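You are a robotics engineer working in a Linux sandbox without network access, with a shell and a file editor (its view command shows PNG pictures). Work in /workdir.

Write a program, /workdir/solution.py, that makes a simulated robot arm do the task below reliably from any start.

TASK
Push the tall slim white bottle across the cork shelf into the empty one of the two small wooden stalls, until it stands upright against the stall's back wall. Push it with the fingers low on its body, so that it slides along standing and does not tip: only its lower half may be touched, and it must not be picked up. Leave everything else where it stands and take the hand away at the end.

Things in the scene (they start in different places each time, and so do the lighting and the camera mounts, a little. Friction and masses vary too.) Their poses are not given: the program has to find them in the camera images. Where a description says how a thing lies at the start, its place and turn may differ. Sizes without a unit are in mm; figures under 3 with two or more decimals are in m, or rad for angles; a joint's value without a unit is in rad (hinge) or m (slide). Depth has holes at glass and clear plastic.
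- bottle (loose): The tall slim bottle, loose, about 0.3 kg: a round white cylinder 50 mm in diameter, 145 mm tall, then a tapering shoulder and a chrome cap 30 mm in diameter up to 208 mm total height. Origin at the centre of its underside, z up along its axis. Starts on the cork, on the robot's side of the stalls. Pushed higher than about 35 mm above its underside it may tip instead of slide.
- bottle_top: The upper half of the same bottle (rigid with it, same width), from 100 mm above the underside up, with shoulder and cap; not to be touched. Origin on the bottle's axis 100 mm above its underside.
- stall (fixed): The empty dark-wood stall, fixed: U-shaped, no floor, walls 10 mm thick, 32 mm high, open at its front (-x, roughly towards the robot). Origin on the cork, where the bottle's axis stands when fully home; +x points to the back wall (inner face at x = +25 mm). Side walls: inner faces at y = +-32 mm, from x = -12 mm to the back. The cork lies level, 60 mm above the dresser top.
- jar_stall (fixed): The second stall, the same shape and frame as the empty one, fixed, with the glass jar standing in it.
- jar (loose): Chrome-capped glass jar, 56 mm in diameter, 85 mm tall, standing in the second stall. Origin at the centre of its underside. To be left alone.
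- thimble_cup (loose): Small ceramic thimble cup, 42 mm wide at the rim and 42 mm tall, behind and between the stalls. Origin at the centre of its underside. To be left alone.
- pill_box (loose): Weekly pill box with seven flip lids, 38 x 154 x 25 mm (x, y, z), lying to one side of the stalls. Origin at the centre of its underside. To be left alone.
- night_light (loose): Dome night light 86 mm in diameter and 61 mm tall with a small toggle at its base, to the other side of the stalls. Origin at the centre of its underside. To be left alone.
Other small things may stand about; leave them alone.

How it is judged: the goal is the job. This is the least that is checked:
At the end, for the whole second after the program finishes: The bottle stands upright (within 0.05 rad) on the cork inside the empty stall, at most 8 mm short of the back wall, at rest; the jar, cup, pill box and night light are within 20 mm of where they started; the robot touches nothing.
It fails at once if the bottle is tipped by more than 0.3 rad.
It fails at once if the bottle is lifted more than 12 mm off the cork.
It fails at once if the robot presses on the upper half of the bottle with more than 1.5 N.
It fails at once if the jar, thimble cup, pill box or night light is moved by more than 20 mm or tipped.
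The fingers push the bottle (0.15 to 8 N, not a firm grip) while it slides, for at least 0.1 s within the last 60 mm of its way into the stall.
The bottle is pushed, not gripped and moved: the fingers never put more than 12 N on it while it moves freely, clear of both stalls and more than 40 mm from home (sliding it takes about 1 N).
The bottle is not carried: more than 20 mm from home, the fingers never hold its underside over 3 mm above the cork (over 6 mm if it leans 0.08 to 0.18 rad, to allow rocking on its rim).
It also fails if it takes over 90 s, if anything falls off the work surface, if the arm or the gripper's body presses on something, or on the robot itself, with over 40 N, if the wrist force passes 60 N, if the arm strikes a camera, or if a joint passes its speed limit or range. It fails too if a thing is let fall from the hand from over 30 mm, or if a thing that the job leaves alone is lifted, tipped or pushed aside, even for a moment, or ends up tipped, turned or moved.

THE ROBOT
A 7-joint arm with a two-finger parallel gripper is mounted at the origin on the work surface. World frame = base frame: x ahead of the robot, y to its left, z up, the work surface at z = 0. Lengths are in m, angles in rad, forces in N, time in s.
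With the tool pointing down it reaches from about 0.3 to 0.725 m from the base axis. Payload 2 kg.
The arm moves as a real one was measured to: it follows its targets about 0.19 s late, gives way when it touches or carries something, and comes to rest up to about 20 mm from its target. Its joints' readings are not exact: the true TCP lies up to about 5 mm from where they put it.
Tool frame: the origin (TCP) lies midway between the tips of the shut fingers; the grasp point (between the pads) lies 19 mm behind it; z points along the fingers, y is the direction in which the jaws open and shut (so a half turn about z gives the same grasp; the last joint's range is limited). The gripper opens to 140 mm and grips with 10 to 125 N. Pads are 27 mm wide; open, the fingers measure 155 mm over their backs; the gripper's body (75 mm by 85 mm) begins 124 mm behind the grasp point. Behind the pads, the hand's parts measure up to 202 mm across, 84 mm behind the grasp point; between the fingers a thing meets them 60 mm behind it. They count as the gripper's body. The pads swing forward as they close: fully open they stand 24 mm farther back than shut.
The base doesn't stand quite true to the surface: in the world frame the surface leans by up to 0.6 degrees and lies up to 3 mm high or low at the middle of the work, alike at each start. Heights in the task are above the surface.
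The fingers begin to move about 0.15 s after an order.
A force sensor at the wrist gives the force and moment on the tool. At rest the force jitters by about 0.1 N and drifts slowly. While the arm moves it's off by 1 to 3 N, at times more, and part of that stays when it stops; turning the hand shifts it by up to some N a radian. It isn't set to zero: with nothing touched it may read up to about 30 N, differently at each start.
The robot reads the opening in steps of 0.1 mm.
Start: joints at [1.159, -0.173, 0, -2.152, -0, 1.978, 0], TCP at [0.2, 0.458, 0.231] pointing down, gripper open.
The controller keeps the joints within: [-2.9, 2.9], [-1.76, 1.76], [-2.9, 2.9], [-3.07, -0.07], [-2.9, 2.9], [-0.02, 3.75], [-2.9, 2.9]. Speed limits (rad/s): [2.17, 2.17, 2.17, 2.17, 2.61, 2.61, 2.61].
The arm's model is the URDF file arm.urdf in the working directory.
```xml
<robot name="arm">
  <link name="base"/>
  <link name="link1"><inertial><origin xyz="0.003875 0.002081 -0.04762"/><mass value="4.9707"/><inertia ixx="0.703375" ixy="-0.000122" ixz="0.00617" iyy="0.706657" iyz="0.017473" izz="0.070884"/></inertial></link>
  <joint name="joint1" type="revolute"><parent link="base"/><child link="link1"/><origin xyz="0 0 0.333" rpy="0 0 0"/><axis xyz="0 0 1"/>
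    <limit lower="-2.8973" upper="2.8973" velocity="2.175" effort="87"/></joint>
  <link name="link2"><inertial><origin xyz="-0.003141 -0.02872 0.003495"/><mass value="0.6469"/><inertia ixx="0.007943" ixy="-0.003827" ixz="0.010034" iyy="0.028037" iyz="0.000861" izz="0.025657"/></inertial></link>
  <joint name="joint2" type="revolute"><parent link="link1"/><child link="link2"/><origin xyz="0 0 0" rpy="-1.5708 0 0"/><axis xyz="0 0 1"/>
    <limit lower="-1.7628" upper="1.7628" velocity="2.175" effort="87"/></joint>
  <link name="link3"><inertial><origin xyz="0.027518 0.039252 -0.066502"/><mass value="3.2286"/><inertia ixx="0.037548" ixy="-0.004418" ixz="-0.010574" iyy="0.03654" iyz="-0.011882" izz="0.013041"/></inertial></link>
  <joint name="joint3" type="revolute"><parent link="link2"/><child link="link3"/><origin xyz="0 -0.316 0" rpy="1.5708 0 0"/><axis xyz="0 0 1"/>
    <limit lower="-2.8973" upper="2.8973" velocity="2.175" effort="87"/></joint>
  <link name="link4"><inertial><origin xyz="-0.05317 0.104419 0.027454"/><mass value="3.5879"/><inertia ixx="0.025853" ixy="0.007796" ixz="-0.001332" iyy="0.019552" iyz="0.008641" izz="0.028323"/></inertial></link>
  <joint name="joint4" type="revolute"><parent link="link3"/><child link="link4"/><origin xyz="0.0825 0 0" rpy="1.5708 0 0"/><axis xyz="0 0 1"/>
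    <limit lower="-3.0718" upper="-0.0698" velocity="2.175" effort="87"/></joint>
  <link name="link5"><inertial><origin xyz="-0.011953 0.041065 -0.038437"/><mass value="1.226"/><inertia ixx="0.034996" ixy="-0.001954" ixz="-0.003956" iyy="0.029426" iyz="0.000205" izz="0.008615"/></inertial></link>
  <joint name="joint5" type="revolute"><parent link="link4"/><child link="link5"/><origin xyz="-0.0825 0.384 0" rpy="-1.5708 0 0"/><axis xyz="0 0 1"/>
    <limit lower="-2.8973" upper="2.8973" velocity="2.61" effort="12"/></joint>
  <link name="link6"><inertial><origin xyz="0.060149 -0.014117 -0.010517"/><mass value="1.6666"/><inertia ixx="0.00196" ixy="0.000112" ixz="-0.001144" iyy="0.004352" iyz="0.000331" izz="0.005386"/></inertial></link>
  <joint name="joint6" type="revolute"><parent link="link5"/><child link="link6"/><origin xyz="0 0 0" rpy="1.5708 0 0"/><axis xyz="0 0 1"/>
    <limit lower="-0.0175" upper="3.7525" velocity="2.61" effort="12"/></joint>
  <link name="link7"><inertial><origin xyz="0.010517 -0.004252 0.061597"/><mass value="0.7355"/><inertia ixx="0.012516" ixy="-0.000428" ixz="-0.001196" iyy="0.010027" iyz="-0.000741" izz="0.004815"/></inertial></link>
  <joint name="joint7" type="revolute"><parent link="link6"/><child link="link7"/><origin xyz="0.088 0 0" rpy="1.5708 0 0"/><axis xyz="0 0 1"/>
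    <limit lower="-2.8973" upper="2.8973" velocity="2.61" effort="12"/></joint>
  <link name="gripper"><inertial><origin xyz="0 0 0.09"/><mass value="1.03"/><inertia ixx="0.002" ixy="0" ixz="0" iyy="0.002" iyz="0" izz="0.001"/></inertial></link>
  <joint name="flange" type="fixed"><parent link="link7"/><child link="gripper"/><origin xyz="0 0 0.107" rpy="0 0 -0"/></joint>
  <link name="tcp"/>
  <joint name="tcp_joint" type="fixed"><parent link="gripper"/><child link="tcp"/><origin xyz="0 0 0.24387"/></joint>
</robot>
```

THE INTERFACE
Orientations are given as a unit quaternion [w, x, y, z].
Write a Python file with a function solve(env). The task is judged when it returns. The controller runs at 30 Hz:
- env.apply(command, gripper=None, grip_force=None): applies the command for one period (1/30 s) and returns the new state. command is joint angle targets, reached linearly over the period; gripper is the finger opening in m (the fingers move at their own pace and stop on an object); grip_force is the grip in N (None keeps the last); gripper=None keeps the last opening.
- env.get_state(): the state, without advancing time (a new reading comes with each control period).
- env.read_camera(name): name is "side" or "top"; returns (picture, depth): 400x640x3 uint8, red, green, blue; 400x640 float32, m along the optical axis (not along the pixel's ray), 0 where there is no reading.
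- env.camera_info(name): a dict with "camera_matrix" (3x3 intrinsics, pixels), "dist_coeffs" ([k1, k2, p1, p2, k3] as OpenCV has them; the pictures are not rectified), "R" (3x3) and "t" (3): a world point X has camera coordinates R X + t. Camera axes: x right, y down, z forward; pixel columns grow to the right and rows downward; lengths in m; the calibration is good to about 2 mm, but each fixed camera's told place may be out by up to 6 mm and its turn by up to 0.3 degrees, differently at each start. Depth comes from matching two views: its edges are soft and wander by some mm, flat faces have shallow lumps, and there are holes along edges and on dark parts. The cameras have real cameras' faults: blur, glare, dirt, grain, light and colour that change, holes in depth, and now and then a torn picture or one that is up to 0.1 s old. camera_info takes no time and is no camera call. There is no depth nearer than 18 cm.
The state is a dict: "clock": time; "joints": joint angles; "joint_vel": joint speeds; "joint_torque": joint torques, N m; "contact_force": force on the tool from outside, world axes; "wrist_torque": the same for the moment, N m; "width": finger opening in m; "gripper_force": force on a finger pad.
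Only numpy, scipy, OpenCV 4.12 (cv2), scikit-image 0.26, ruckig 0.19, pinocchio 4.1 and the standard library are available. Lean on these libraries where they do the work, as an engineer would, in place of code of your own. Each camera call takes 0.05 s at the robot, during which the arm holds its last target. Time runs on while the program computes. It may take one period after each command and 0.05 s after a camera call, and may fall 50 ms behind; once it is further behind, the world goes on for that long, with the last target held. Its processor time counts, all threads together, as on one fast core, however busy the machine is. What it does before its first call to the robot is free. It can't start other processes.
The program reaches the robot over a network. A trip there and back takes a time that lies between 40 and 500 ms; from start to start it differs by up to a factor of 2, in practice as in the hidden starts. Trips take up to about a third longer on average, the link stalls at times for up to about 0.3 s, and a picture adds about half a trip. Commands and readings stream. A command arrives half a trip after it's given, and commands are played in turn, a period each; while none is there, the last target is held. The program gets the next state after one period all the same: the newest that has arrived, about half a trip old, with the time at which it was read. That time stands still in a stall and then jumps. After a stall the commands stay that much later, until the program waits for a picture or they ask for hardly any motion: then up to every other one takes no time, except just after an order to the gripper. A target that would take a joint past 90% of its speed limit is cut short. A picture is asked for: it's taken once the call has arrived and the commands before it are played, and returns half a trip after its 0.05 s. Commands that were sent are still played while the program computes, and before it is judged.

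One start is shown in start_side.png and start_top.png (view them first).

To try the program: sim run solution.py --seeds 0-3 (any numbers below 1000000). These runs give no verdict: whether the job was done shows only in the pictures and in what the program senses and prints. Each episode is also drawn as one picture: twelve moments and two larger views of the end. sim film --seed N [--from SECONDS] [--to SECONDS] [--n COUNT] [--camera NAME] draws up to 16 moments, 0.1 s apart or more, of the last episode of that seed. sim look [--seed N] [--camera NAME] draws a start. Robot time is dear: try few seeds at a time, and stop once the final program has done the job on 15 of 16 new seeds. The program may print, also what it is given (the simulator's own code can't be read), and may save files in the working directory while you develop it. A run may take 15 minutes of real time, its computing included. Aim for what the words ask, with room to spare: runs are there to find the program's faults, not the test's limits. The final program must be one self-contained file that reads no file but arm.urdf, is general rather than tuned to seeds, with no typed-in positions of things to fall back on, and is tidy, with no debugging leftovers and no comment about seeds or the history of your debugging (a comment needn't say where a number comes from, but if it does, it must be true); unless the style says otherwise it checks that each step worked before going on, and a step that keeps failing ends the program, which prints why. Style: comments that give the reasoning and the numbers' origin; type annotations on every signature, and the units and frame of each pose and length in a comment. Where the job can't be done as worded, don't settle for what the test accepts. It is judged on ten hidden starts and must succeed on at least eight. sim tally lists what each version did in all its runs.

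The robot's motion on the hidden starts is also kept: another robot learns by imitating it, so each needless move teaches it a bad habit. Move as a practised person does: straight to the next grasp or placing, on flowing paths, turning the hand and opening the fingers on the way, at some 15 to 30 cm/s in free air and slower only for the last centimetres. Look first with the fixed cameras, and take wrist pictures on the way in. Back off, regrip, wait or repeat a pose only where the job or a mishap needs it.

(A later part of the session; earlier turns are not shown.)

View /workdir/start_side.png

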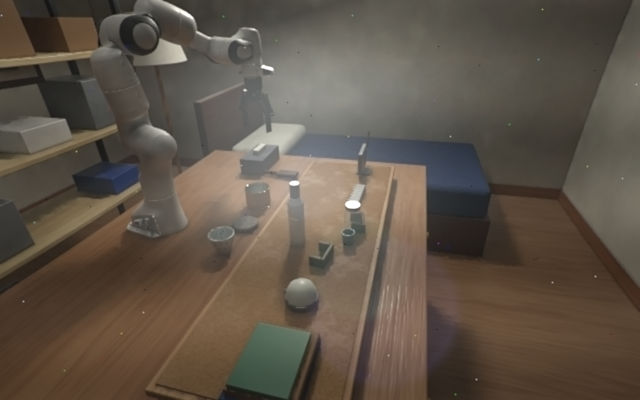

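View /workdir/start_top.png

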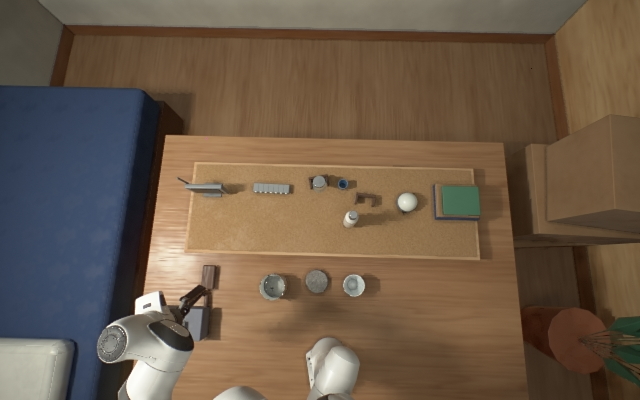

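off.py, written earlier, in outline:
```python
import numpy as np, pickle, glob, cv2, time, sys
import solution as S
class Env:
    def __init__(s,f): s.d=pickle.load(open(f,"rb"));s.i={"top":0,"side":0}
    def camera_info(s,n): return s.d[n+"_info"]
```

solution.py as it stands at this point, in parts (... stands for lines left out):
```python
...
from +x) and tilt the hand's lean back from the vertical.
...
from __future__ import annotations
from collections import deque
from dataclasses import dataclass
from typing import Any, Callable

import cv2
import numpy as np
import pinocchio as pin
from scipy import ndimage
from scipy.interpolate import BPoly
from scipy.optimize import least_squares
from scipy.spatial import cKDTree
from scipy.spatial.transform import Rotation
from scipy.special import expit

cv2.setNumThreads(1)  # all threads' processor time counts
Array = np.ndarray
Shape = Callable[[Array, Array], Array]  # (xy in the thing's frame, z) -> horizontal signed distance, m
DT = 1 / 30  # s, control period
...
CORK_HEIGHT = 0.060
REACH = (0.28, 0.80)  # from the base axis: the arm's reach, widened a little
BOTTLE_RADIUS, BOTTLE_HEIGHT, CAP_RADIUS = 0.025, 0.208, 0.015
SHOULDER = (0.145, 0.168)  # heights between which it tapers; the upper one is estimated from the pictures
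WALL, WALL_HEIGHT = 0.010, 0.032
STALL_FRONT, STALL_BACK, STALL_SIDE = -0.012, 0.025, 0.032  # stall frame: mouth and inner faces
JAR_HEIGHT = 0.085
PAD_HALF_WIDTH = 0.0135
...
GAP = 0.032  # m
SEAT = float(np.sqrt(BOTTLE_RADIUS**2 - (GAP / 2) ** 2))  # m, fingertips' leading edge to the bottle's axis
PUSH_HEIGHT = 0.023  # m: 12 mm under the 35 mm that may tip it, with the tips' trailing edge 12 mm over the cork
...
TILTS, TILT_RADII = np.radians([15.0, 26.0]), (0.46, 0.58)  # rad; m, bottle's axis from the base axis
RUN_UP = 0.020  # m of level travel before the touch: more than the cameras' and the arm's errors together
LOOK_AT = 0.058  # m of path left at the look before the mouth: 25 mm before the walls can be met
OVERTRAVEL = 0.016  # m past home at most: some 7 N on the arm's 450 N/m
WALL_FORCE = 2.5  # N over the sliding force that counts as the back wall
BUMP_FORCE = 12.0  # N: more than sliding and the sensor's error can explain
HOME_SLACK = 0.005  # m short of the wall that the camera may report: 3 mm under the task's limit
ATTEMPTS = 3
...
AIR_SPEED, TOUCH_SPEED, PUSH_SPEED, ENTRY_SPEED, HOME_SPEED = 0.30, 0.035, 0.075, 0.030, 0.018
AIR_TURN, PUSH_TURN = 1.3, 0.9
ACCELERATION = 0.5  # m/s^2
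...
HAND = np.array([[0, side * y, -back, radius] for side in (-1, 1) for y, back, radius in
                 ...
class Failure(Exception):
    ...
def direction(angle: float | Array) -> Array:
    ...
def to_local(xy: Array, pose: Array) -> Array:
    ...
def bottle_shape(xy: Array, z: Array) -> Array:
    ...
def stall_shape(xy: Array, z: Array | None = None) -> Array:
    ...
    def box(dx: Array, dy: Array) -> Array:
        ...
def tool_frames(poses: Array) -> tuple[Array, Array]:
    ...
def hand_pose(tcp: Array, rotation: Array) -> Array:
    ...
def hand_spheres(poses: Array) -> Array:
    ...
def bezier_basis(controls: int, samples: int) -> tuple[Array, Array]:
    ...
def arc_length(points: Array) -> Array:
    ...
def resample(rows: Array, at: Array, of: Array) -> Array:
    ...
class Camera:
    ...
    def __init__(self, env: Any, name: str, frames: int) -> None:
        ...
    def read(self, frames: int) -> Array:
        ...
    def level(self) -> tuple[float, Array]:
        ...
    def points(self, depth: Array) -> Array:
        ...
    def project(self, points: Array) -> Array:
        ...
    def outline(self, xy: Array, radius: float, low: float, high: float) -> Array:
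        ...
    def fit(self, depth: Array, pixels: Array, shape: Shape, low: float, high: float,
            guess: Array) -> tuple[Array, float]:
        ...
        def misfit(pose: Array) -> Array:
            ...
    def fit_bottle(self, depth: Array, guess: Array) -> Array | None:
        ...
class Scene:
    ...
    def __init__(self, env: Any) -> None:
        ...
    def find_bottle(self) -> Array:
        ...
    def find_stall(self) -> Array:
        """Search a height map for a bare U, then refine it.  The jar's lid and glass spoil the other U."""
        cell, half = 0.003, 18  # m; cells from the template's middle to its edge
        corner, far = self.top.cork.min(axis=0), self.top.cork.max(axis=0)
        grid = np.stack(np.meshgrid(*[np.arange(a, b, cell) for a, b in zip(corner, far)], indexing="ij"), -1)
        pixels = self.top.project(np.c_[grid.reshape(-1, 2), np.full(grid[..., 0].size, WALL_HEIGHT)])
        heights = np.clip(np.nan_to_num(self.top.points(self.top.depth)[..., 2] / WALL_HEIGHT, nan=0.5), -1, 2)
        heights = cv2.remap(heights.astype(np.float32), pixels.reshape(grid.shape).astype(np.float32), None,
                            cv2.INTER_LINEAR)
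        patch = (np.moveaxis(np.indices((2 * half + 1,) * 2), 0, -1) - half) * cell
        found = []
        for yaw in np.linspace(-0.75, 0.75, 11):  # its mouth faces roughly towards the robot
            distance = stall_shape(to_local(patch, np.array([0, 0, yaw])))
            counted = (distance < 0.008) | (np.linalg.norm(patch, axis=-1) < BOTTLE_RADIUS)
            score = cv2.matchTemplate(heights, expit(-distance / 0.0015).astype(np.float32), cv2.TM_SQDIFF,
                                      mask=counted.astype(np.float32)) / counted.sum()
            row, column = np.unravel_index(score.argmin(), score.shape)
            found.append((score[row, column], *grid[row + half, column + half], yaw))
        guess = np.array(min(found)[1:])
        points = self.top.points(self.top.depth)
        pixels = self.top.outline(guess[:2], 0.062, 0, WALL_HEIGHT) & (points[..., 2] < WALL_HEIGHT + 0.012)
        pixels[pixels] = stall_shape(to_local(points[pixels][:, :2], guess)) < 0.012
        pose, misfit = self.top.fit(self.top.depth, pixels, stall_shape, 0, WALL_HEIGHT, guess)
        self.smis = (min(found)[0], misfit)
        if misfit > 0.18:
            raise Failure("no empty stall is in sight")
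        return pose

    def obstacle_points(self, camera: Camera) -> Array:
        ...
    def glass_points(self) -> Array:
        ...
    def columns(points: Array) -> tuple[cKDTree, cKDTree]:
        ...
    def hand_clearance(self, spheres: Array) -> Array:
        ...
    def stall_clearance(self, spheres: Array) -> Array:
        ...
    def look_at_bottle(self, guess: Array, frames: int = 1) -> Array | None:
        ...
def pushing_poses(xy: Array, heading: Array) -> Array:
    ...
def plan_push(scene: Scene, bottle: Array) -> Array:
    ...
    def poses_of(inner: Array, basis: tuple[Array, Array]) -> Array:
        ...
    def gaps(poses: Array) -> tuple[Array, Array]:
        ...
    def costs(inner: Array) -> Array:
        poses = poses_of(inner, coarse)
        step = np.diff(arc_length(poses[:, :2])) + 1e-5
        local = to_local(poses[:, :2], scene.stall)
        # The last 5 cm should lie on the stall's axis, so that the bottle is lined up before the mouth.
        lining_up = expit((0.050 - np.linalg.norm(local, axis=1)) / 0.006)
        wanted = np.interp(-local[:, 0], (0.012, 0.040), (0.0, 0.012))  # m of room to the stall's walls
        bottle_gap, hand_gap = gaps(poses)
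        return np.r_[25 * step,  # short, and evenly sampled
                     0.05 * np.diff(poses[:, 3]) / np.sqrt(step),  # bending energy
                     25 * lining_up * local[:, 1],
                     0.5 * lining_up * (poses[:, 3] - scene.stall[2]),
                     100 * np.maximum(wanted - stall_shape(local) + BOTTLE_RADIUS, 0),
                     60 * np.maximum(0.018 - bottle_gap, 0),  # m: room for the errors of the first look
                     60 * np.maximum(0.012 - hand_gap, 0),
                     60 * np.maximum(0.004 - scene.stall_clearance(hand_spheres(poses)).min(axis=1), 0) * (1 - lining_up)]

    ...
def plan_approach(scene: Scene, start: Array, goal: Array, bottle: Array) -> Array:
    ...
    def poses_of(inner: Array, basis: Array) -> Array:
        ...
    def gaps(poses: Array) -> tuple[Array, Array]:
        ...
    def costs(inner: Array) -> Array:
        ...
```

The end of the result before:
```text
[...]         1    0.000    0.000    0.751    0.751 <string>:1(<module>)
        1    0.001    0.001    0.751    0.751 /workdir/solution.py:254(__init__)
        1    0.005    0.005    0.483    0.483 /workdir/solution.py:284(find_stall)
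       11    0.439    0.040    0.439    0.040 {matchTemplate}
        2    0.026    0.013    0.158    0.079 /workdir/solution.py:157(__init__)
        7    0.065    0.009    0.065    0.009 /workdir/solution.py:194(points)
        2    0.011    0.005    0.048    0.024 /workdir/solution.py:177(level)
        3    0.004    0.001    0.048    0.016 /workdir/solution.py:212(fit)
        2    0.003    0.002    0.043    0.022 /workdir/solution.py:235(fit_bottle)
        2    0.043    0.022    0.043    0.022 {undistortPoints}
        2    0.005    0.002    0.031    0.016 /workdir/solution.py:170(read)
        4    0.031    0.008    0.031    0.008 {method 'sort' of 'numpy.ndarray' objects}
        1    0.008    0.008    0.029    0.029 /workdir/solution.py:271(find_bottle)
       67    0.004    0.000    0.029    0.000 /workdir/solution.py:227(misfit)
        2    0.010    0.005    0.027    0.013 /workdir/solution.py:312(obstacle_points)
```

```bash
cd /workdir; python3 - <<'E'
s=open("solution.py").read()
s=s.replace("cell, half = 0.003, 18","cell, half = 0.004, 13")
s=s.replace("""            score = cv2.matchTemplate(heights, expit(-distance / 0.0015).astype(np.float32), cv2.TM_SQDIFF,
                                      mask=counted.astype(np.float32)) / counted.sum()
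            row, column = np.unravel_index(score.argmin(), score.shape)
            found.append((score[row, column], *grid[row + half, column + half], yaw))
""","""            weight, template = counted / counted.sum(), expit(-distance / 0.0015)
            score = (cv2.filter2D(heights**2, -1, weight) - 2 * cv2.filter2D(heights, -1, weight * template)
                     + (weight * template**2).sum())  # the mean squared difference, multiplied out
            found.append((score.min(), *grid.reshape(-1, 2)[score.argmin()], yaw))
""")
s=s.replace(".min(axis=1), 0) * (1 - lining_up)]",".min(axis=1), 0)]")
s+='''

def plan_retreat(start: Array) -> Array:
    """Hand poses that leave level, so as not to drag the bottle upwards, then rise back and away."""
    behind, up = -np.r_[direction(start[3]), 0, 0, 0], np.array([0, 0, 1, 0, 0])
    controls = [start + back * behind + rise * up for back, rise in ((0, 0), (0.04, 0), (0.05, 0.04), (0.09, 0.12))]
    poses = bezier_basis(4, 60)[0] @ controls
    poses[:, 4] += np.linspace(0, 1, 60) * (pushing_poses(poses[-1:, :2], poses[-1:, 3])[0, 4] - start[4])
    return poses


def timed(poses: Array, limit: Array | float, turn_rate: Array | float, first: float, last: float) -> Array:
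    """Hand poses, one for each control period, along a path (n, 5).

    limit (m/s) and turn_rate (rad/s) bound the speed at each pose; first and last are the end speeds (m/s).
    """
    along = arc_length(poses[:, :3])
    turning = np.abs(np.gradient(poses[:, 3], along)) + 1e-6  # rad/m
    speed = np.minimum(limit, turn_rate / turning)
    speed[0], speed[-1] = min(speed[0], first), min(speed[-1], last)
    speed = np.sqrt((speed[None] ** 2 + 2 * ACCELERATION * np.abs(along[:, None] - along[None])).min(axis=1))
    times = np.r_[0, np.cumsum(2 * np.diff(along) / (speed[1:] + speed[:-1]))]
    ticks = np.linspace(0, times[-1], max(round(times[-1] / DT), 1) + 1)[1:]
    return CubicSpline(times, poses)(ticks)


# ------------------------------------------------------------------------------------------- the arm

class Arm:
    """Makes the hand follow a stream of hand poses.

    The arm acts as a spring and damper in each joint plus one at the flange, with dry friction; left to
    itself it strays by 10 mm and more.  Each target therefore leads the wanted pose by the stretch that
    the motion will need, and an integrator removes what is left.  The numbers below were fitted to the
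    joint readings and torques of free moves.
    """

    JOINT_SPRING = np.array([41, 27, 50, 28, 35, 24, 10.5])  # N m/rad
    JOINT_DAMPER = np.array([5.7, 5.7, 5.0, 6.4, 3.7, 2.2, 1.3])  # N m s/rad
    FLANGE_SPRING = np.repeat([390.0, 13.5], 3)  # N/m, N m/rad
    FLANGE_DAMPER = np.repeat([34.0, 1.7], 3)  # N s/m, N m s/rad
    FRICTION = np.array([0.8, 0.95, 0.6, 0.8, 0.8, 0.45, 0.32])  # N m
    BIAS = np.array([0.24, -1.3, 0.3, 1.0, 0.1, 0.45, 0.0])  # N m, the same in both directions
    GAIN = 1.8  # 1/s, of the integrator: well damped with the loop's 0.35 s of lag

    def __init__(self, env: Any, model: pin.Model, cork_z: float) -> None:
        self.env, self.model, self.data = env, model, model.createData()
        self.tcp, self.flange = model.getFrameId("tcp"), model.getFrameId("gripper")
        self.lift = np.array([0, 0, cork_z])  # m, from the shelf frame to the world
        self.state = env.get_state()
        self.joints, self.speeds = np.array(self.state["joints"]), np.zeros(7)  # wanted; rad, rad/s
        self.accelerations = np.zeros(7)  # rad/s^2, smoothed
        self.trim = np.zeros(3)  # m, world: the integrator
        self.ticks = 0
        self.recent = deque([self.measured()], maxlen=20)  # wanted hand poses, back past the longest delay
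        self.force_zero = np.array(self.state["contact_force"])  # N, world; follows the sensor's drift

    def measured(self) -> Array:
        """The hand pose according to the joint readings."""
        pin.framesForwardKinematics(self.model, self.data, np.asarray(self.state["joints"]))
        frame = self.data.oMf[self.tcp]
        return hand_pose(frame.translation - self.lift, frame.rotation)

    def inverse(self, pose: Array, joints: Array) -> Array:
        """Joint angles (rad) for a hand pose, near the given ones.  Joint 3 rests, so the elbow stays up."""
        (position,), (rotation,) = tool_frames(pose[None])
        for _ in range(3):
            pin.framesForwardKinematics(self.model, self.data, joints)
            frame = self.data.oMf[self.tcp]
            error = np.r_[position + self.lift - frame.translation, pin.log3(rotation @ frame.rotation.T)]
            joints = joints + self.joint_step(joints, error)
        if np.any(joints < self.model.lowerPositionLimit + 0.02) or np.any(joints > self.model.upperPositionLimit - 0.02):
            raise Failure("the path leaves the arm's joint ranges")
        return joints

    def joint_step(self, joints: Array, twist: Array) -> Array:
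        """The joint motion (rad) for a small motion of the TCP (m and rad, world axes)."""
        jacobian = pin.computeFrameJacobian(self.model, self.data, joints, self.tcp, pin.LOCAL_WORLD_ALIGNED).copy()
        jacobian[:, 2] = 0
        return jacobian.T @ np.linalg.solve(jacobian @ jacobian.T + 1e-5 * np.eye(6), twist)

    def lead(self) -> Array:
        """How far (rad) the targets must be ahead of the joints to drive the wanted motion."""
        jacobian = pin.computeFrameJacobian(self.model, self.data, self.joints, self.flange, pin.LOCAL).copy()
        spring = np.diag(self.JOINT_SPRING) + jacobian.T * self.FLANGE_SPRING @ jacobian
        damper = np.diag(self.JOINT_DAMPER) + jacobian.T * self.FLANGE_DAMPER @ jacobian
        inertial = (pin.rnea(self.model, self.data, self.joints, self.speeds, self.accelerations).copy()
                    - pin.computeGeneralizedGravity(self.model, self.data, self.joints))
        static = self.FRICTION * np.tanh(self.speeds / 0.015) + self.BIAS
        return np.linalg.solve(spring, damper @ self.speeds + inertial + static * min(self.ticks * DT / 0.3, 1))

    def off_path(self) -> Array:
        """From the hand to the nearest point of its recent path (m): an error free of the link's delay."""
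        path, here = np.array(self.recent)[:, :3], self.measured()[:3]
        starts, steps = path[:-1], np.diff(path, axis=0)
        share = np.clip(((here - starts) * steps).sum(axis=1) / ((steps**2).sum(axis=1) + 1e-12), 0, 1)
        errors = starts + share[:, None] * steps - here
        return errors[np.linalg.norm(errors, axis=1).argmin()]

    def step(self, pose: Array) -> None:
        """Command one period's motion, to the given hand pose."""
        joints = self.inverse(pose, self.joints)
        speeds = (joints - self.joints) / DT
        self.accelerations += 0.4 * ((speeds - self.speeds) / DT - self.accelerations)
        self.joints, self.speeds = joints, speeds
        self.ticks += 1
        self.recent.append(pose)
        self.trim = np.clip(self.trim + self.GAIN * DT * self.off_path(), -0.012, 0.012)
        target = joints + self.lead() + self.joint_step(joints, np.r_[self.trim, 0, 0, 0])
        target = np.clip(target, self.model.lowerPositionLimit + 0.01, self.model.upperPositionLimit - 0.01)
        self.state = self.env.apply(target, gripper=GAP, grip_force=40.0)
        self.force_zero += DT / 1.5 * (self.state["contact_force"] - self.force_zero)

    def follow(self, poses: Array) -> bool:
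        """Run through hand poses, one each period.  Stops and returns False if the hand bumps into something."""
        for pose in poses:
            self.step(pose)
            if np.linalg.norm(self.state["contact_force"] - self.force_zero) > BUMP_FORCE:
                return False
        return True

    def press(self, poses: Array) -> None:
        """Run through hand poses until the hand is held up and feels it, or to their end."""
        ahead = direction(poses[-1, 3])
        forces, places = [], []  # N and m, along the push
        for pose in poses:
            self.step(pose)
            forces.append(-float(self.state["contact_force"][:2] @ ahead))
            places.append(float(self.measured()[:2] @ ahead))
            if len(forces) > 12:
                resisted = np.mean(forces[-3:]) - np.median(forces[:-6]) > WALL_FORCE
                if resisted and places[-1] - places[-7] < 0.5 * HOME_SPEED * 6 * DT:
                    return

    def leave(self) -> None:
        """Take the hand back and up, and let it come to rest."""
        for pose in timed(plan_retreat(self.recent[-1]), 0.22, AIR_TURN, 0, 0):
            self.step(pose)
        for _ in range(4):
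            self.step(self.recent[-1])


# ------------------------------------------------------------------------------------------- the job

def push_home(scene: Scene, arm: Arm, bottle: Array) -> str | None:
    """One push from wherever the hand is.  Returns what went wrong on the way, or None."""
    push = plan_push(scene, bottle)
    approach = plan_approach(scene, arm.recent[-1], push[0], bottle)[:-1]
    along = arc_length(push[:, :2]) - RUN_UP  # m that the bottle has slid
    left = along[-1] - along
    # The look comes after 3 cm at least, by when the bottle has rolled into the middle of the cradle.
    split = int(np.argmax((left < LOOK_AT) & (along > min(0.030, along[-1] / 2))))

    to_go = arc_length(approach[::-1, :3])[::-1]
    limit = np.r_[np.interp(to_go, (0, 0.10), (0.055, AIR_SPEED)),
                  np.interp(along[:split + 1], (-RUN_UP, -0.008, 0.010, 0.030),
                            (0.055, TOUCH_SPEED, TOUCH_SPEED, PUSH_SPEED))]
    turn_rate = np.r_[np.full(len(approach), AIR_TURN), np.full(split + 1, PUSH_TURN)]
    if not arm.follow(timed(np.vstack([approach, push[:split + 1]]), limit, turn_rate, 0, ENTRY_SPEED)):
        return "the hand bumped into something"

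    for _ in range(3):
        depth = scene.top.read(1)
        arm.state = arm.env.get_state()
        cradle = arm.measured()[:2]
        seen = scene.top.fit_bottle(depth, cradle)
        print("look", None if seen is None else to_local(seen, arm.measured()[[0, 1, 3]]).round(4), scene.top.misfit)
        if seen is not None and np.linalg.norm(seen - cradle) < 0.018:  # m: all the errors at their worst
            break
    else:
        return "the bottle is not between the fingertips"

    # Steer the error out over 3 cm, a bend well inside what the cradle can take, and aim on past home.
    beyond = np.linspace(0, OVERTRAVEL, 17)[1:, None] * np.r_[direction(push[-1, 3]), 0, 0, 0]
    entry = np.vstack([push[split:], push[-1] + beyond])
    gone = arc_length(entry[:, :2])
    entry[:, :2] -= np.minimum(gone / 0.030, 1)[:, None] * (seen - cradle)
    limit = np.interp(left[split] - gone, (0.008, 0.030), (HOME_SPEED, 0.045))
    poses = timed(entry, limit, PUSH_TURN, ENTRY_SPEED, HOME_SPEED)
    mouth = int(np.argmax(np.linalg.norm(poses[:, :2] + seen - cradle - scene.stall[:2], axis=1) < 0.020))
    if not arm.follow(poses[:mouth]):
        return "the bottle caught on the stall's mouth"
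    arm.press(poses[mouth:])
    print("pressed", to_local(arm.measured()[:2] + seen - cradle, scene.stall).round(4))
    return None


def run(env: Any, model: pin.Model) -> None:
    """Push, take the hand away and check; push again from where the bottle stands if it is not home."""
    scene = Scene(env)
    arm = Arm(env, model, scene.cork_z)
    bottle = scene.bottle
    for _ in range(ATTEMPTS):
        mishap = push_home(scene, arm, bottle)
        last_known = arm.measured()[:2]
        arm.leave()
        bottle = scene.look_at_bottle(last_known, 3)
        if bottle is None:
            raise Failure(f"no upright bottle is in sight after the push ({mishap or 'no mishap was felt'})")
        x, y = to_local(bottle, scene.stall)
        place = f"{-1000 * x:.1f} mm short of the back wall and {1000 * y:.1f} mm off the stall's axis"
        if x > -HOME_SLACK and abs(y) < STALL_SIDE / 2:
            print(f"Done: by the top camera the bottle stands {place}.")
            return
        print(f"Not home ({mishap or 'no mishap was felt'}): the bottle stands {place}.")
    raise Failure(f"the bottle is not home after {ATTEMPTS} pushes")


def solve(env: Any) -> None:
    """Entry point."""
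    try:
        run(env, pin.buildModelFromUrdf("arm.urdf"))
    except Failure as failure:
        print(f"Stopped: {failure}.")
'''
s=s.replace("import BPoly","import BPoly, CubicSpline")
open("solution.py","w").write(s)
E
cat > tail.py <<'E'

import pickle as _pk
_solve=solve
class _Rec:
    def __init__(s,e): s.e=e;s.L=[];s.P=[]
    def __getattr__(s,n): return getattr(s.e,n)
    def read_camera(s,n):
        r=s.e.read_camera(n);s.P.append((n,len(s.L),r));return r
    def apply(s,q,**k):
        st=s.e.apply(q,**k);a=_G["arm"];old=a.state;a.state=st
        s.L.append(dict(cmd=q,s=st,ref=a.recent[-1],meas=a.measured(),off=a.off_path(),trim=a.trim.copy()));a.state=old;return st
_G={}
_ai=Arm.__init__
def _ainit(s,*a): _G["arm"]=s;_ai(s,*a)
Arm.__init__=_ainit
_si=Scene.__init__
def _sinit(s,*a): _G["scene"]=s;_si(s,*a)
Scene.__init__=_sinit
def solve(env):
    r=_Rec(env)
    try: _solve(r)
    finally:
        sc=_G["scene"];tag="%d_%d"%(sc.bottle[0]*1e3,sc.bottle[1]*1e3)
        _pk.dump(dict(L=r.L,P=r.P,stall=sc.stall,bottle=sc.bottle,cork=sc.cork_z,info={n:env.camera_info(n) for n in("top","side")}),open("data/r_%s.pkl"%tag,"wb"))
        L=r.L;low=[l for l in L if l["ref"][2]<PUSH_HEIGHT+1e-4]
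        z=np.array([l["meas"][2] for l in low[6:]])*1e3;o=np.array([np.hypot(*l["off"][:2]) for l in low])*1e3
        print(tag,"stall",sc.stall.round(3),"cork %.4f t0 %.2f"%(sc.cork_z,L[0]["s"]["clock"]),"z %.1f..%.1f off %.1f"%(z.min(),z.max(),o.max()),"q4 %.2f"%min(l["s"]["joints"][3] for l in L))
E
cat > show.py <<'E'
import pickle,sys,numpy as np, solution as S
np.set_printoptions(precision=1,suppress=True,linewidth=220)
d=pickle.load(open("data/r_%s.pkl"%sys.argv[1],"rb"));L=d["L"];print([p[1] for p in d["P"]])
for i in range(0,len(L),int(sys.argv[2]) if len(sys.argv)>2 else 4):
    l=L[i];k=np.array([1e3,1e3,1e3,57.3,57.3])
    print(i,"%.2f"%l["s"]["clock"],l["ref"]*k,"meas",S.to_local(l["meas"][:2],d["stall"])*1e3,l["meas"][2:]*k[2:],"off",l["off"]*1e3,"trim",l["trim"]*1e3,"F",l["s"]["contact_force"]-L[0]["s"]["contact_force"],"%.1f %.1f"%(l["s"]["width"]*1e3,l["s"]["gripper_force"]))
E
cat > dbg14.py <<'E'
from off import *
for i in(14,20,3):
    sc=S.Scene(Env(fs[i]));P=S.plan_push(sc,sc.bottle);d,j=sc.footprints.query(P[12:,:2]);k=d.argmin();print(d[k]-.025,k,(sc.footprints.data[j[k]]-sc.bottle)*1e3)
    h=sc.hand_clearance(S.hand_spheres(P));print(h.min(),np.unravel_index(h.argmin(),h.shape),sc.smis)
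E
python3 dbg14.py; cat solution.py tail.py > dev.py; sim run dev.py --seeds 4
```

```text
0.037725670149222144 0 [39.8 48.5]
0.0005496437110117589 (np.int64(41), np.int64(3)) (np.float64(0.02557655894647301), 0.07943110750864377)
0.050987716613858 0 [ 50.6 -56.7]
0.01044826193412872 (np.int64(46), np.int64(8)) (np.float64(0.022081551193100873), 0.08157083054040272)
0.058942683811674244 0 [58.2 60.5]
0.011647390557462771 (np.int64(23), np.int64(3)) (np.float64(0.021629315852028735), 0.07894075066938776)
seed 4: ran (11.18 s, 0.42 s of it while the program computed)
  peaks (forces smoothed over 0.04 s; joint_speed as a share of its limit): {'wrist_N': 6.03, 'joint_speed': 0.86}
  printed:
    look [-0.0119 -0.0034] 0.021215648881672933
    pressed [-0.0036  0.0011]
    Done: by the top camera the bottle stands -0.6 mm short of the back wall and 2.9 mm off the stall's axis.
    570_39 stall [ 0.679  0.064 -0.16 ] cork 0.0558 t0 1.14 z 21.4..23.4 off 7.4 q4 -2.86
seed 4 drawn, picture: /workdir/pics/film_27_4.png
1 run
```

```bash
cd /workdir; python3 show.py 570_39 4; sim film --seed 4 --from 3.5 --to 9.5 --n 12
```

View /workdir/pics/film_27_4.png

```text
[0, 0, 0, 0, 131, 234, 234, 234]
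0 1.14 [212.9 486.8 173.7  66.4  -0.2] meas [-527.4  343.2] [173.8  66.4  -0.2] off [ 0.  0. -0.] trim [0. 0. 0.] F [0. 0. 0.] 140.0 0.0
4 1.27 [216.5 481.4 172.5  66.4  -0.2] meas [-527.4  343.2] [173.8  66.4  -0.2] off [-0. -0. -0.] trim [ 0. -0. -0.] F [0.1 0.  0.1] 140.0 0.0
8 1.40 [225.  468.7 169.7  66.3  -0.1] meas [-526.3  341.2] [172.2  66.3  -0.4] off [0.6 0.1 1.1] trim [0.  0.  0.1] F [-0.1  1.  -0.3] 128.1 0.0
12 1.54 [238.1 448.7 165.3  65.9   0.3] meas [-517.7  332.2] [168.4  66.2  -0.5] off [ 0.7 -0.1  2.6] trim [0.2 0.1 0.5] F [-0.4  0.8 -0.9] 92.7 0.0
16 1.68 [255.3 421.  159.4  65.1   1.1] meas [-501.3  316.4] [165.2  66.    0.1] off [-0.6 -0.7  1.6] trim [ 0.3 -0.   1.1] F [-0.2  1.6  0.5] 59.3 0.0
20 1.81 [275.4 387.7 152.1  63.6   2.4] meas [-480.2  292.6] [161.3  65.4   0.8] off [-0.8 -0.5 -0.2] trim [ 0.1 -0.2  1.3] F [0.9 1.4 0.1] 32.2 0.0
24 1.94 [295.4 354.  144.3  61.7   4.2] meas [-456.7  263.4] [155.5  64.1   2.2] off [-0.1  0.3 -1.4] trim [-0.  -0.3  1.1] F [ 0.2 -0.4  1. ] 32.0 0.0
28 2.08 [315.4 320.5 136.   59.5   6.3] meas [-432.   232.1] [148.4  62.3   4. ] off [ 0.8  0.9 -2. ] trim [ 0.  -0.1  0.7] F [1.2 0.5 1.1] 32.0 0.0
32 2.21 [335.8 287.4 127.1  57.    8.7] meas [-407.6  201.9] [140.4  60.2   6.1] off [ 1.4  1.4 -2.1] trim [0.3 0.1 0.3] F [-0.5  0.5  1. ] 32.0 0.0
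36 2.34 [356.6 254.7 117.7  54.5  11.1] meas [-382.9  172.5] [131.6  57.8   8.4] off [ 1.7  1.5 -1.8] trim [ 0.6  0.5 -0.2] F [0.2 0.3 0. ] 32.0 0.0
40 2.48 [378.1 222.6 107.6  51.8  13.5] meas [-357.4  143.5] [122.1  55.2  10.8] off [ 1.6  1.5 -1.6] trim [ 1.   0.8 -0.6] F [ 0.4 -0.3  0.4] 32.0 0.0
44 2.61 [400.2 191.1  96.9  49.3  15.9] meas [-331.1  115.1] [112.1  52.6  13.3] off [ 1.5  1.5 -1.5] trim [ 1.4  1.2 -1. ] F [-0.1 -0.4  0.7] 32.0 0.0
48 2.74 [423.  160.4  85.7  46.9  18.2] meas [-304.1   87.3] [101.4  50.   15.7] off [ 1.3  1.4 -1.3] trim [ 1.7  1.5 -1.4] F [-0.2  0.7  0.3] 32.0 0.0
52 2.88 [446.6 130.4  74.   44.8  20.2] meas [-276.3   60.6] [89.3 47.5 17.9] off [ 1.   0.9 -0.4] trim [ 2.   1.8 -1.6] F [-0.5  0.5 -0.7] 32.0 0.0
56 3.00 [471.  101.3  61.8  43.   21.8] meas [-250.    36.2] [77.1 45.4 19.7] off [1.  0.5 0.8] trim [ 2.3  2.  -1.6] F [-0.4  1.  -0.9] 32.0 0.0
60 3.14 [495.1  74.8  49.9  41.8  23. ] meas [-219.2   10.3] [63.7 43.5 21.5] off [ 0.4 -0.2  1.4] trim [ 2.5  2.1 -1.3] F [-0.5  1.4  0.7] 32.0 0.0
64 3.27 [514.5  55.   40.4  41.2  23.6] meas [-189.1  -12.4] [51.4 42.1 22.9] off [-0.7 -1.2  1.3] trim [ 2.5  1.9 -1. ] F [ 1.3 -0.3 -0.1] 32.0 0.0
68 3.41 [529.3  41.4  33.4  41.   23.8] meas [-162.6  -30.3] [40.6 41.4 23.6] off [-1.7 -2.4  1.2] trim [ 2.2  1.5 -0.7] F [ 1.3 -0.7 -0.3] 32.0 0.0
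72 3.54 [540.6  32.3  28.3  40.9  23.8] meas [-143.1  -41.8] [33.5 41.1 23.9] off [-2.7 -3.3  0.5] trim [ 1.7  0.9 -0.4] F [ 0.6  0.  -0.4] 32.0 0.0
76 3.67 [549.5  26.8  24.7  40.9  23.8] meas [-129.3  -49.7] [29. 41. 24.] off [-2.7 -3.3 -0.6] trim [ 1.   0.1 -0.4] F [-0.2  0.3 -1. ] 32.0 0.0
80 3.81 [556.7  26.9  23.   40.9  23.9] meas [-119.4  -55.4] [25.8 41.  24. ] off [-1.4 -2.1 -1.5] trim [ 0.5 -0.7 -0.7] F [ 0.  -0.1 -0.1] 32.0 0.0
84 3.94 [561.5  31.   23.   40.9  24.4] meas [-112.1  -58.2] [23.4 41.  24. ] off [-2.   2.3 -0.4] trim [ 0.3 -0.8 -1. ] F [-0.2 -1.4 -0.6] 32.0 0.0
88 3.97 [565.3  34.4  23.   40.9  24.8] meas [-111.1  -57.9] [23. 41. 24.] off [-2.4  2.8 -0. ] trim [-0.3 -0.2 -1. ] F [ 0.4 -0.7 -0.8] 32.0 0.0
92 4.21 [568.8  37.4  23.   40.9  25.1] meas [-107.2  -48.1] [23.  41.  24.7] off [-0.3  0.3 -0. ] trim [-0.9  0.5 -1. ] F [ 0.3  0.3 -0.3] 32.0 0.0
96 4.34 [572.4  40.5  23.   41.   25.4] meas [-106.5  -47. ] [22.8 41.  24.8] off [-0.2  0.2  0.2] trim [-0.9  0.5 -1. ] F [ 0.2 -0.  -0.4] 32.0 0.0
100 4.47 [575.9  43.5  23.   40.8  25.8] meas [-105.1  -46. ] [22.9 40.9 25.1] off [-0.5  0.5  0.1] trim [-1.   0.6 -1. ] F [-0.2  0.1 -0.3] 32.0 0.0
104 4.61 [579.4  46.6  23.   40.2  26. ] meas [-103.   -42.8] [23.1 40.9 25.4] off [-0.2  0.2 -0.1] trim [-1.1  0.7 -1. ] F [ 0.1  0.3 -0.2] 32.0 0.0
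108 4.74 [583.9  50.2  23.   39.1  26. ] meas [-100.8  -38.3] [23.  41.  25.7] off [ 0.6 -0.7  0. ] trim [-1.   0.7 -1. ] F [0.3 0.3 0.1] 32.0 0.0
112 4.88 [589.8  54.8  23.   36.7  26. ] meas [-97.5 -35.8] [22.7 40.6 26. ] off [ 0.  -0.   0.3] trim [-0.9  0.6 -1. ] F [-0.  -0.   0.7] 32.0 0.4
116 5.01 [597.6  60.3  23.   32.   26. ] meas [-94.3 -33.3] [22.9 39.9 26.1] off [-0.5  0.6  0.1] trim [-1.   0.6 -0.9] F [-0.7 -0.5 -0.2] 32.0 0.4
120 5.14 [605.6  64.6  23.   25.2  26. ] meas [-90.6 -28.8] [22.9 38.4 26.1] off [-0.4  0.5  0.1] trim [-1.1  0.8 -0.9] F [-0.7  0.1 -0.2] 32.0 0.4
124 5.28 [612.3  67.3  23.   18.4  26. ] meas [-85.3 -22.8] [23.1 35.5 26.2] off [-0.2  0.3 -0.1] trim [-1.2  0.9 -0.9] F [-0.4 -1.   0.6] 32.0 0.4
128 5.41 [618.7  69.   23.   11.5  26. ] meas [-78.2 -16.2] [23.2 30.1 26.1] off [-0.2  0.3 -0.2] trim [-1.2  0.9 -0.9] F [-0.8 -0.7  0.1] 32.0 0.5
132 5.92 [624.2  70.2  23.    6.6  26. ] meas [-62.2   1.8] [22.5  9.5 26.3] off [ 1.3 -6.8  0.5] trim [-1.1  0.1 -0.9] F [-1.1  1.4  0.5] 32.0 0.5
136 6.06 [630.2  71.4  23.    2.8  26. ] meas [-61.7  -0.4] [21.4  6.8 26.1] off [ 0.9 -4.6  1.6] trim [-0.8 -1.4 -0.7] F [-0.6  1.4  0.1] 32.0 0.5
140 6.19 [636.1  72.4  23.   -0.4  26. ] meas [-57.6  -1. ] [22.8  4.7 26.3] off [ 0.6 -2.6  0.2] trim [-0.6 -2.3 -0.4] F [-1.3  0.8 -0.6] 32.0 0.3
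144 6.33 [642.1  73.1  23.   -3.1  26. ] meas [-50.1   0.6] [23.4  1.8 26.3] off [ 0.3 -1.4 -0.4] trim [-0.5 -2.8 -0.5] F [-1.5  0.1 -0.6] 32.0 0.4
148 6.46 [648.1  73.6  23.   -5.2  26. ] meas [-41.5   2.8] [23.3 -2.2 26.3] off [ 0.1 -0.9 -0.3] trim [-0.5 -3.  -0.5] F [-0.8  1.3 -1. ] 32.0 0.3
152 6.59 [654.1  74.   23.   -6.8  26. ] meas [-33.6   4.1] [23.  -4.8 26.3] off [ 0.  -0.1 -0. ] trim [-0.4 -3.2 -0.6] F [-1.2  1.2  0.1] 32.0 0.4
156 6.72 [660.1  74.3  23.   -7.9  26. ] meas [-26.9   4.8] [23.  -6.6 26.3] off [-0.   0.8 -0. ] trim [-0.5 -3.1 -0.6] F [-0.9  1.5  0.1] 32.0 0.4
160 6.86 [665.6  74.   23.   -8.7  26. ] meas [-21.    5.5] [23.  -7.8 26.3] off [-0.1  1.3 -0. ] trim [-0.5 -2.9 -0.6] F [-0.9  1.2  0.2] 32.0 0.4
164 6.99 [670.3  73.2  23.   -9.2  26. ] meas [-15.4   6.2] [23.1 -8.6 26.3] off [ 0.2  1.3 -0.1] trim [-0.5 -2.5 -0.6] F [0.1 1.1 0.3] 32.0 0.4
168 7.12 [674.2  72.6  23.   -9.3  26. ] meas [-10.8   6.1] [23.1 -9.2 26.3] off [ 0.2  1.4 -0.1] trim [-0.4 -2.2 -0.6] F [-0.4  1.  -0.1] 32.0 0.4
172 7.26 [677.6  72.   23.   -9.3  26. ] meas [-6.5  6.1] [23.2 -9.5 26.3] off [ 0.2  1.4 -0.2] trim [-0.4 -1.9 -0.7] F [-0.6  1.2  0.5] 32.0 0.4
176 7.38 [680.4  71.6  23.   -9.3  26. ] meas [-3.2  6.4] [23.2 -9.5 26.3] off [ 0.2  1.1 -0.2] trim [-0.3 -1.6 -0.7] F [-0.6  1.1  0.2] 32.0 0.4
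180 7.53 [682.8  71.2  23.   -9.2  26. ] meas [-0.1  7.1] [23.2 -9.4 26.3] off [ 0.1  0.4 -0.2] trim [-0.3 -1.4 -0.7] F [-0.8  0.9  0.2] 32.0 0.5
184 7.65 [685.2  70.8  23.   -9.   26. ] meas [2.3 7.7] [23.2 -9.3 26.4] off [-0.  -0.2 -0.2] trim [-0.3 -1.3 -0.8] F [-0.9  1.3  0.2] 32.0 0.5
188 7.79 [687.6  70.4  23.   -8.8  26. ] meas [4.8 8.3] [23.3 -9.1 26.4] off [-0.1 -0.8 -0.3] trim [-0.3 -1.4 -0.8] F [-0.3  0.9  0. ] 32.0 0.5
192 7.92 [690.   70.   23.   -8.5  26. ] meas [6.1 8.7] [22.9 -8.9 26.3] off [-0.2 -1.1  0.1] trim [-0.3 -1.7 -0.9] F [-3.6  1.4  2.3] 32.0 1.9
196 8.06 [690.1  70.   23.   -8.6  26. ] meas [6.3 8.7] [23.  -8.7 26.2] off [-0.2 -1.1  0. ] trim [-0.4 -1.9 -0.9] F [-4.7  1.7  2.3] 32.0 2.3
200 8.19 [681.5  71.3  23.9  -8.6  26. ] meas [6.3 8.5] [22.9 -8.5 26.1] off [-0.1 -1.   0.1] trim [-0.4 -2.2 -0.9] F [-4.   2.   2.1] 32.0 2.4
204 8.32 [665.8  73.7  30.8  -8.6  26. ] meas [3.2 8. ] [22.9 -8.5 26.1] off [ 0.  -0.5  0.7] trim [-0.4 -2.4 -0.8] F [ 1.2  1.4 -0.3] 32.0 0.0
208 8.46 [648.6  76.3  50.   -8.6  26. ] meas [-8.6  6.2] [24.5 -8.6 26. ] off [1.3 1.  2.4] trim [-0.3 -2.3 -0.5] F [ 0.1  1.2 -1.4] 32.0 0.0
212 8.59 [634.6  78.4  75.3  -8.6  26. ] meas [-25.6   6.5] [37.8 -8.7 26.2] off [2.  0.4 1.6] trim [ 0.1 -2.1  0.1] F [-0.4  0.2 -2.7] 32.0 0.0
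216 8.72 [622.1  80.3 101.5  -8.6  26. ] meas [-40.1   6.7] [63.8 -8.7 26.4] off [0.2 0.3 0.1] trim [ 0.4 -2.   0.3] F [-0.5  1.7 -0.7] 32.0 0.0
220 8.86 [611.8  81.8 123.2  -8.6  26. ] meas [-53.5   7.2] [96.2 -8.6 26.5] off [-2.1  0.  -1. ] trim [ 0.2 -2.   0.2] F [-0.1  1.2  0.1] 32.0 0.0
224 8.99 [605.2  82.8 136.9  -8.6  26. ] meas [-65.4   7.2] [121.9  -8.5  26.6] off [-2.4 -0.  -1.1] trim [-0.3 -2.  -0.1] F [0.1 1.3 0.3] 32.0 0.0
228 9.12 [602.3  83.2 142.8  -8.6  26. ] meas [-74.    6.7] [137.8  -8.5  26.5] off [-1.6  0.2 -0.8] trim [-0.8 -2.  -0.3] F [-0.2  0.7  1.3] 32.0 0.0
232 9.26 [602.2  83.3 143.   -8.6  26. ] meas [-78.5   6.2] [144.1  -8.5  26.4] off [-0.1  0.4 -1.1] trim [-1.1 -1.9 -0.5] F [-0.   0.8  0.5] 32.0 0.0
picture: /workdir/pics/part_0_4.png
```

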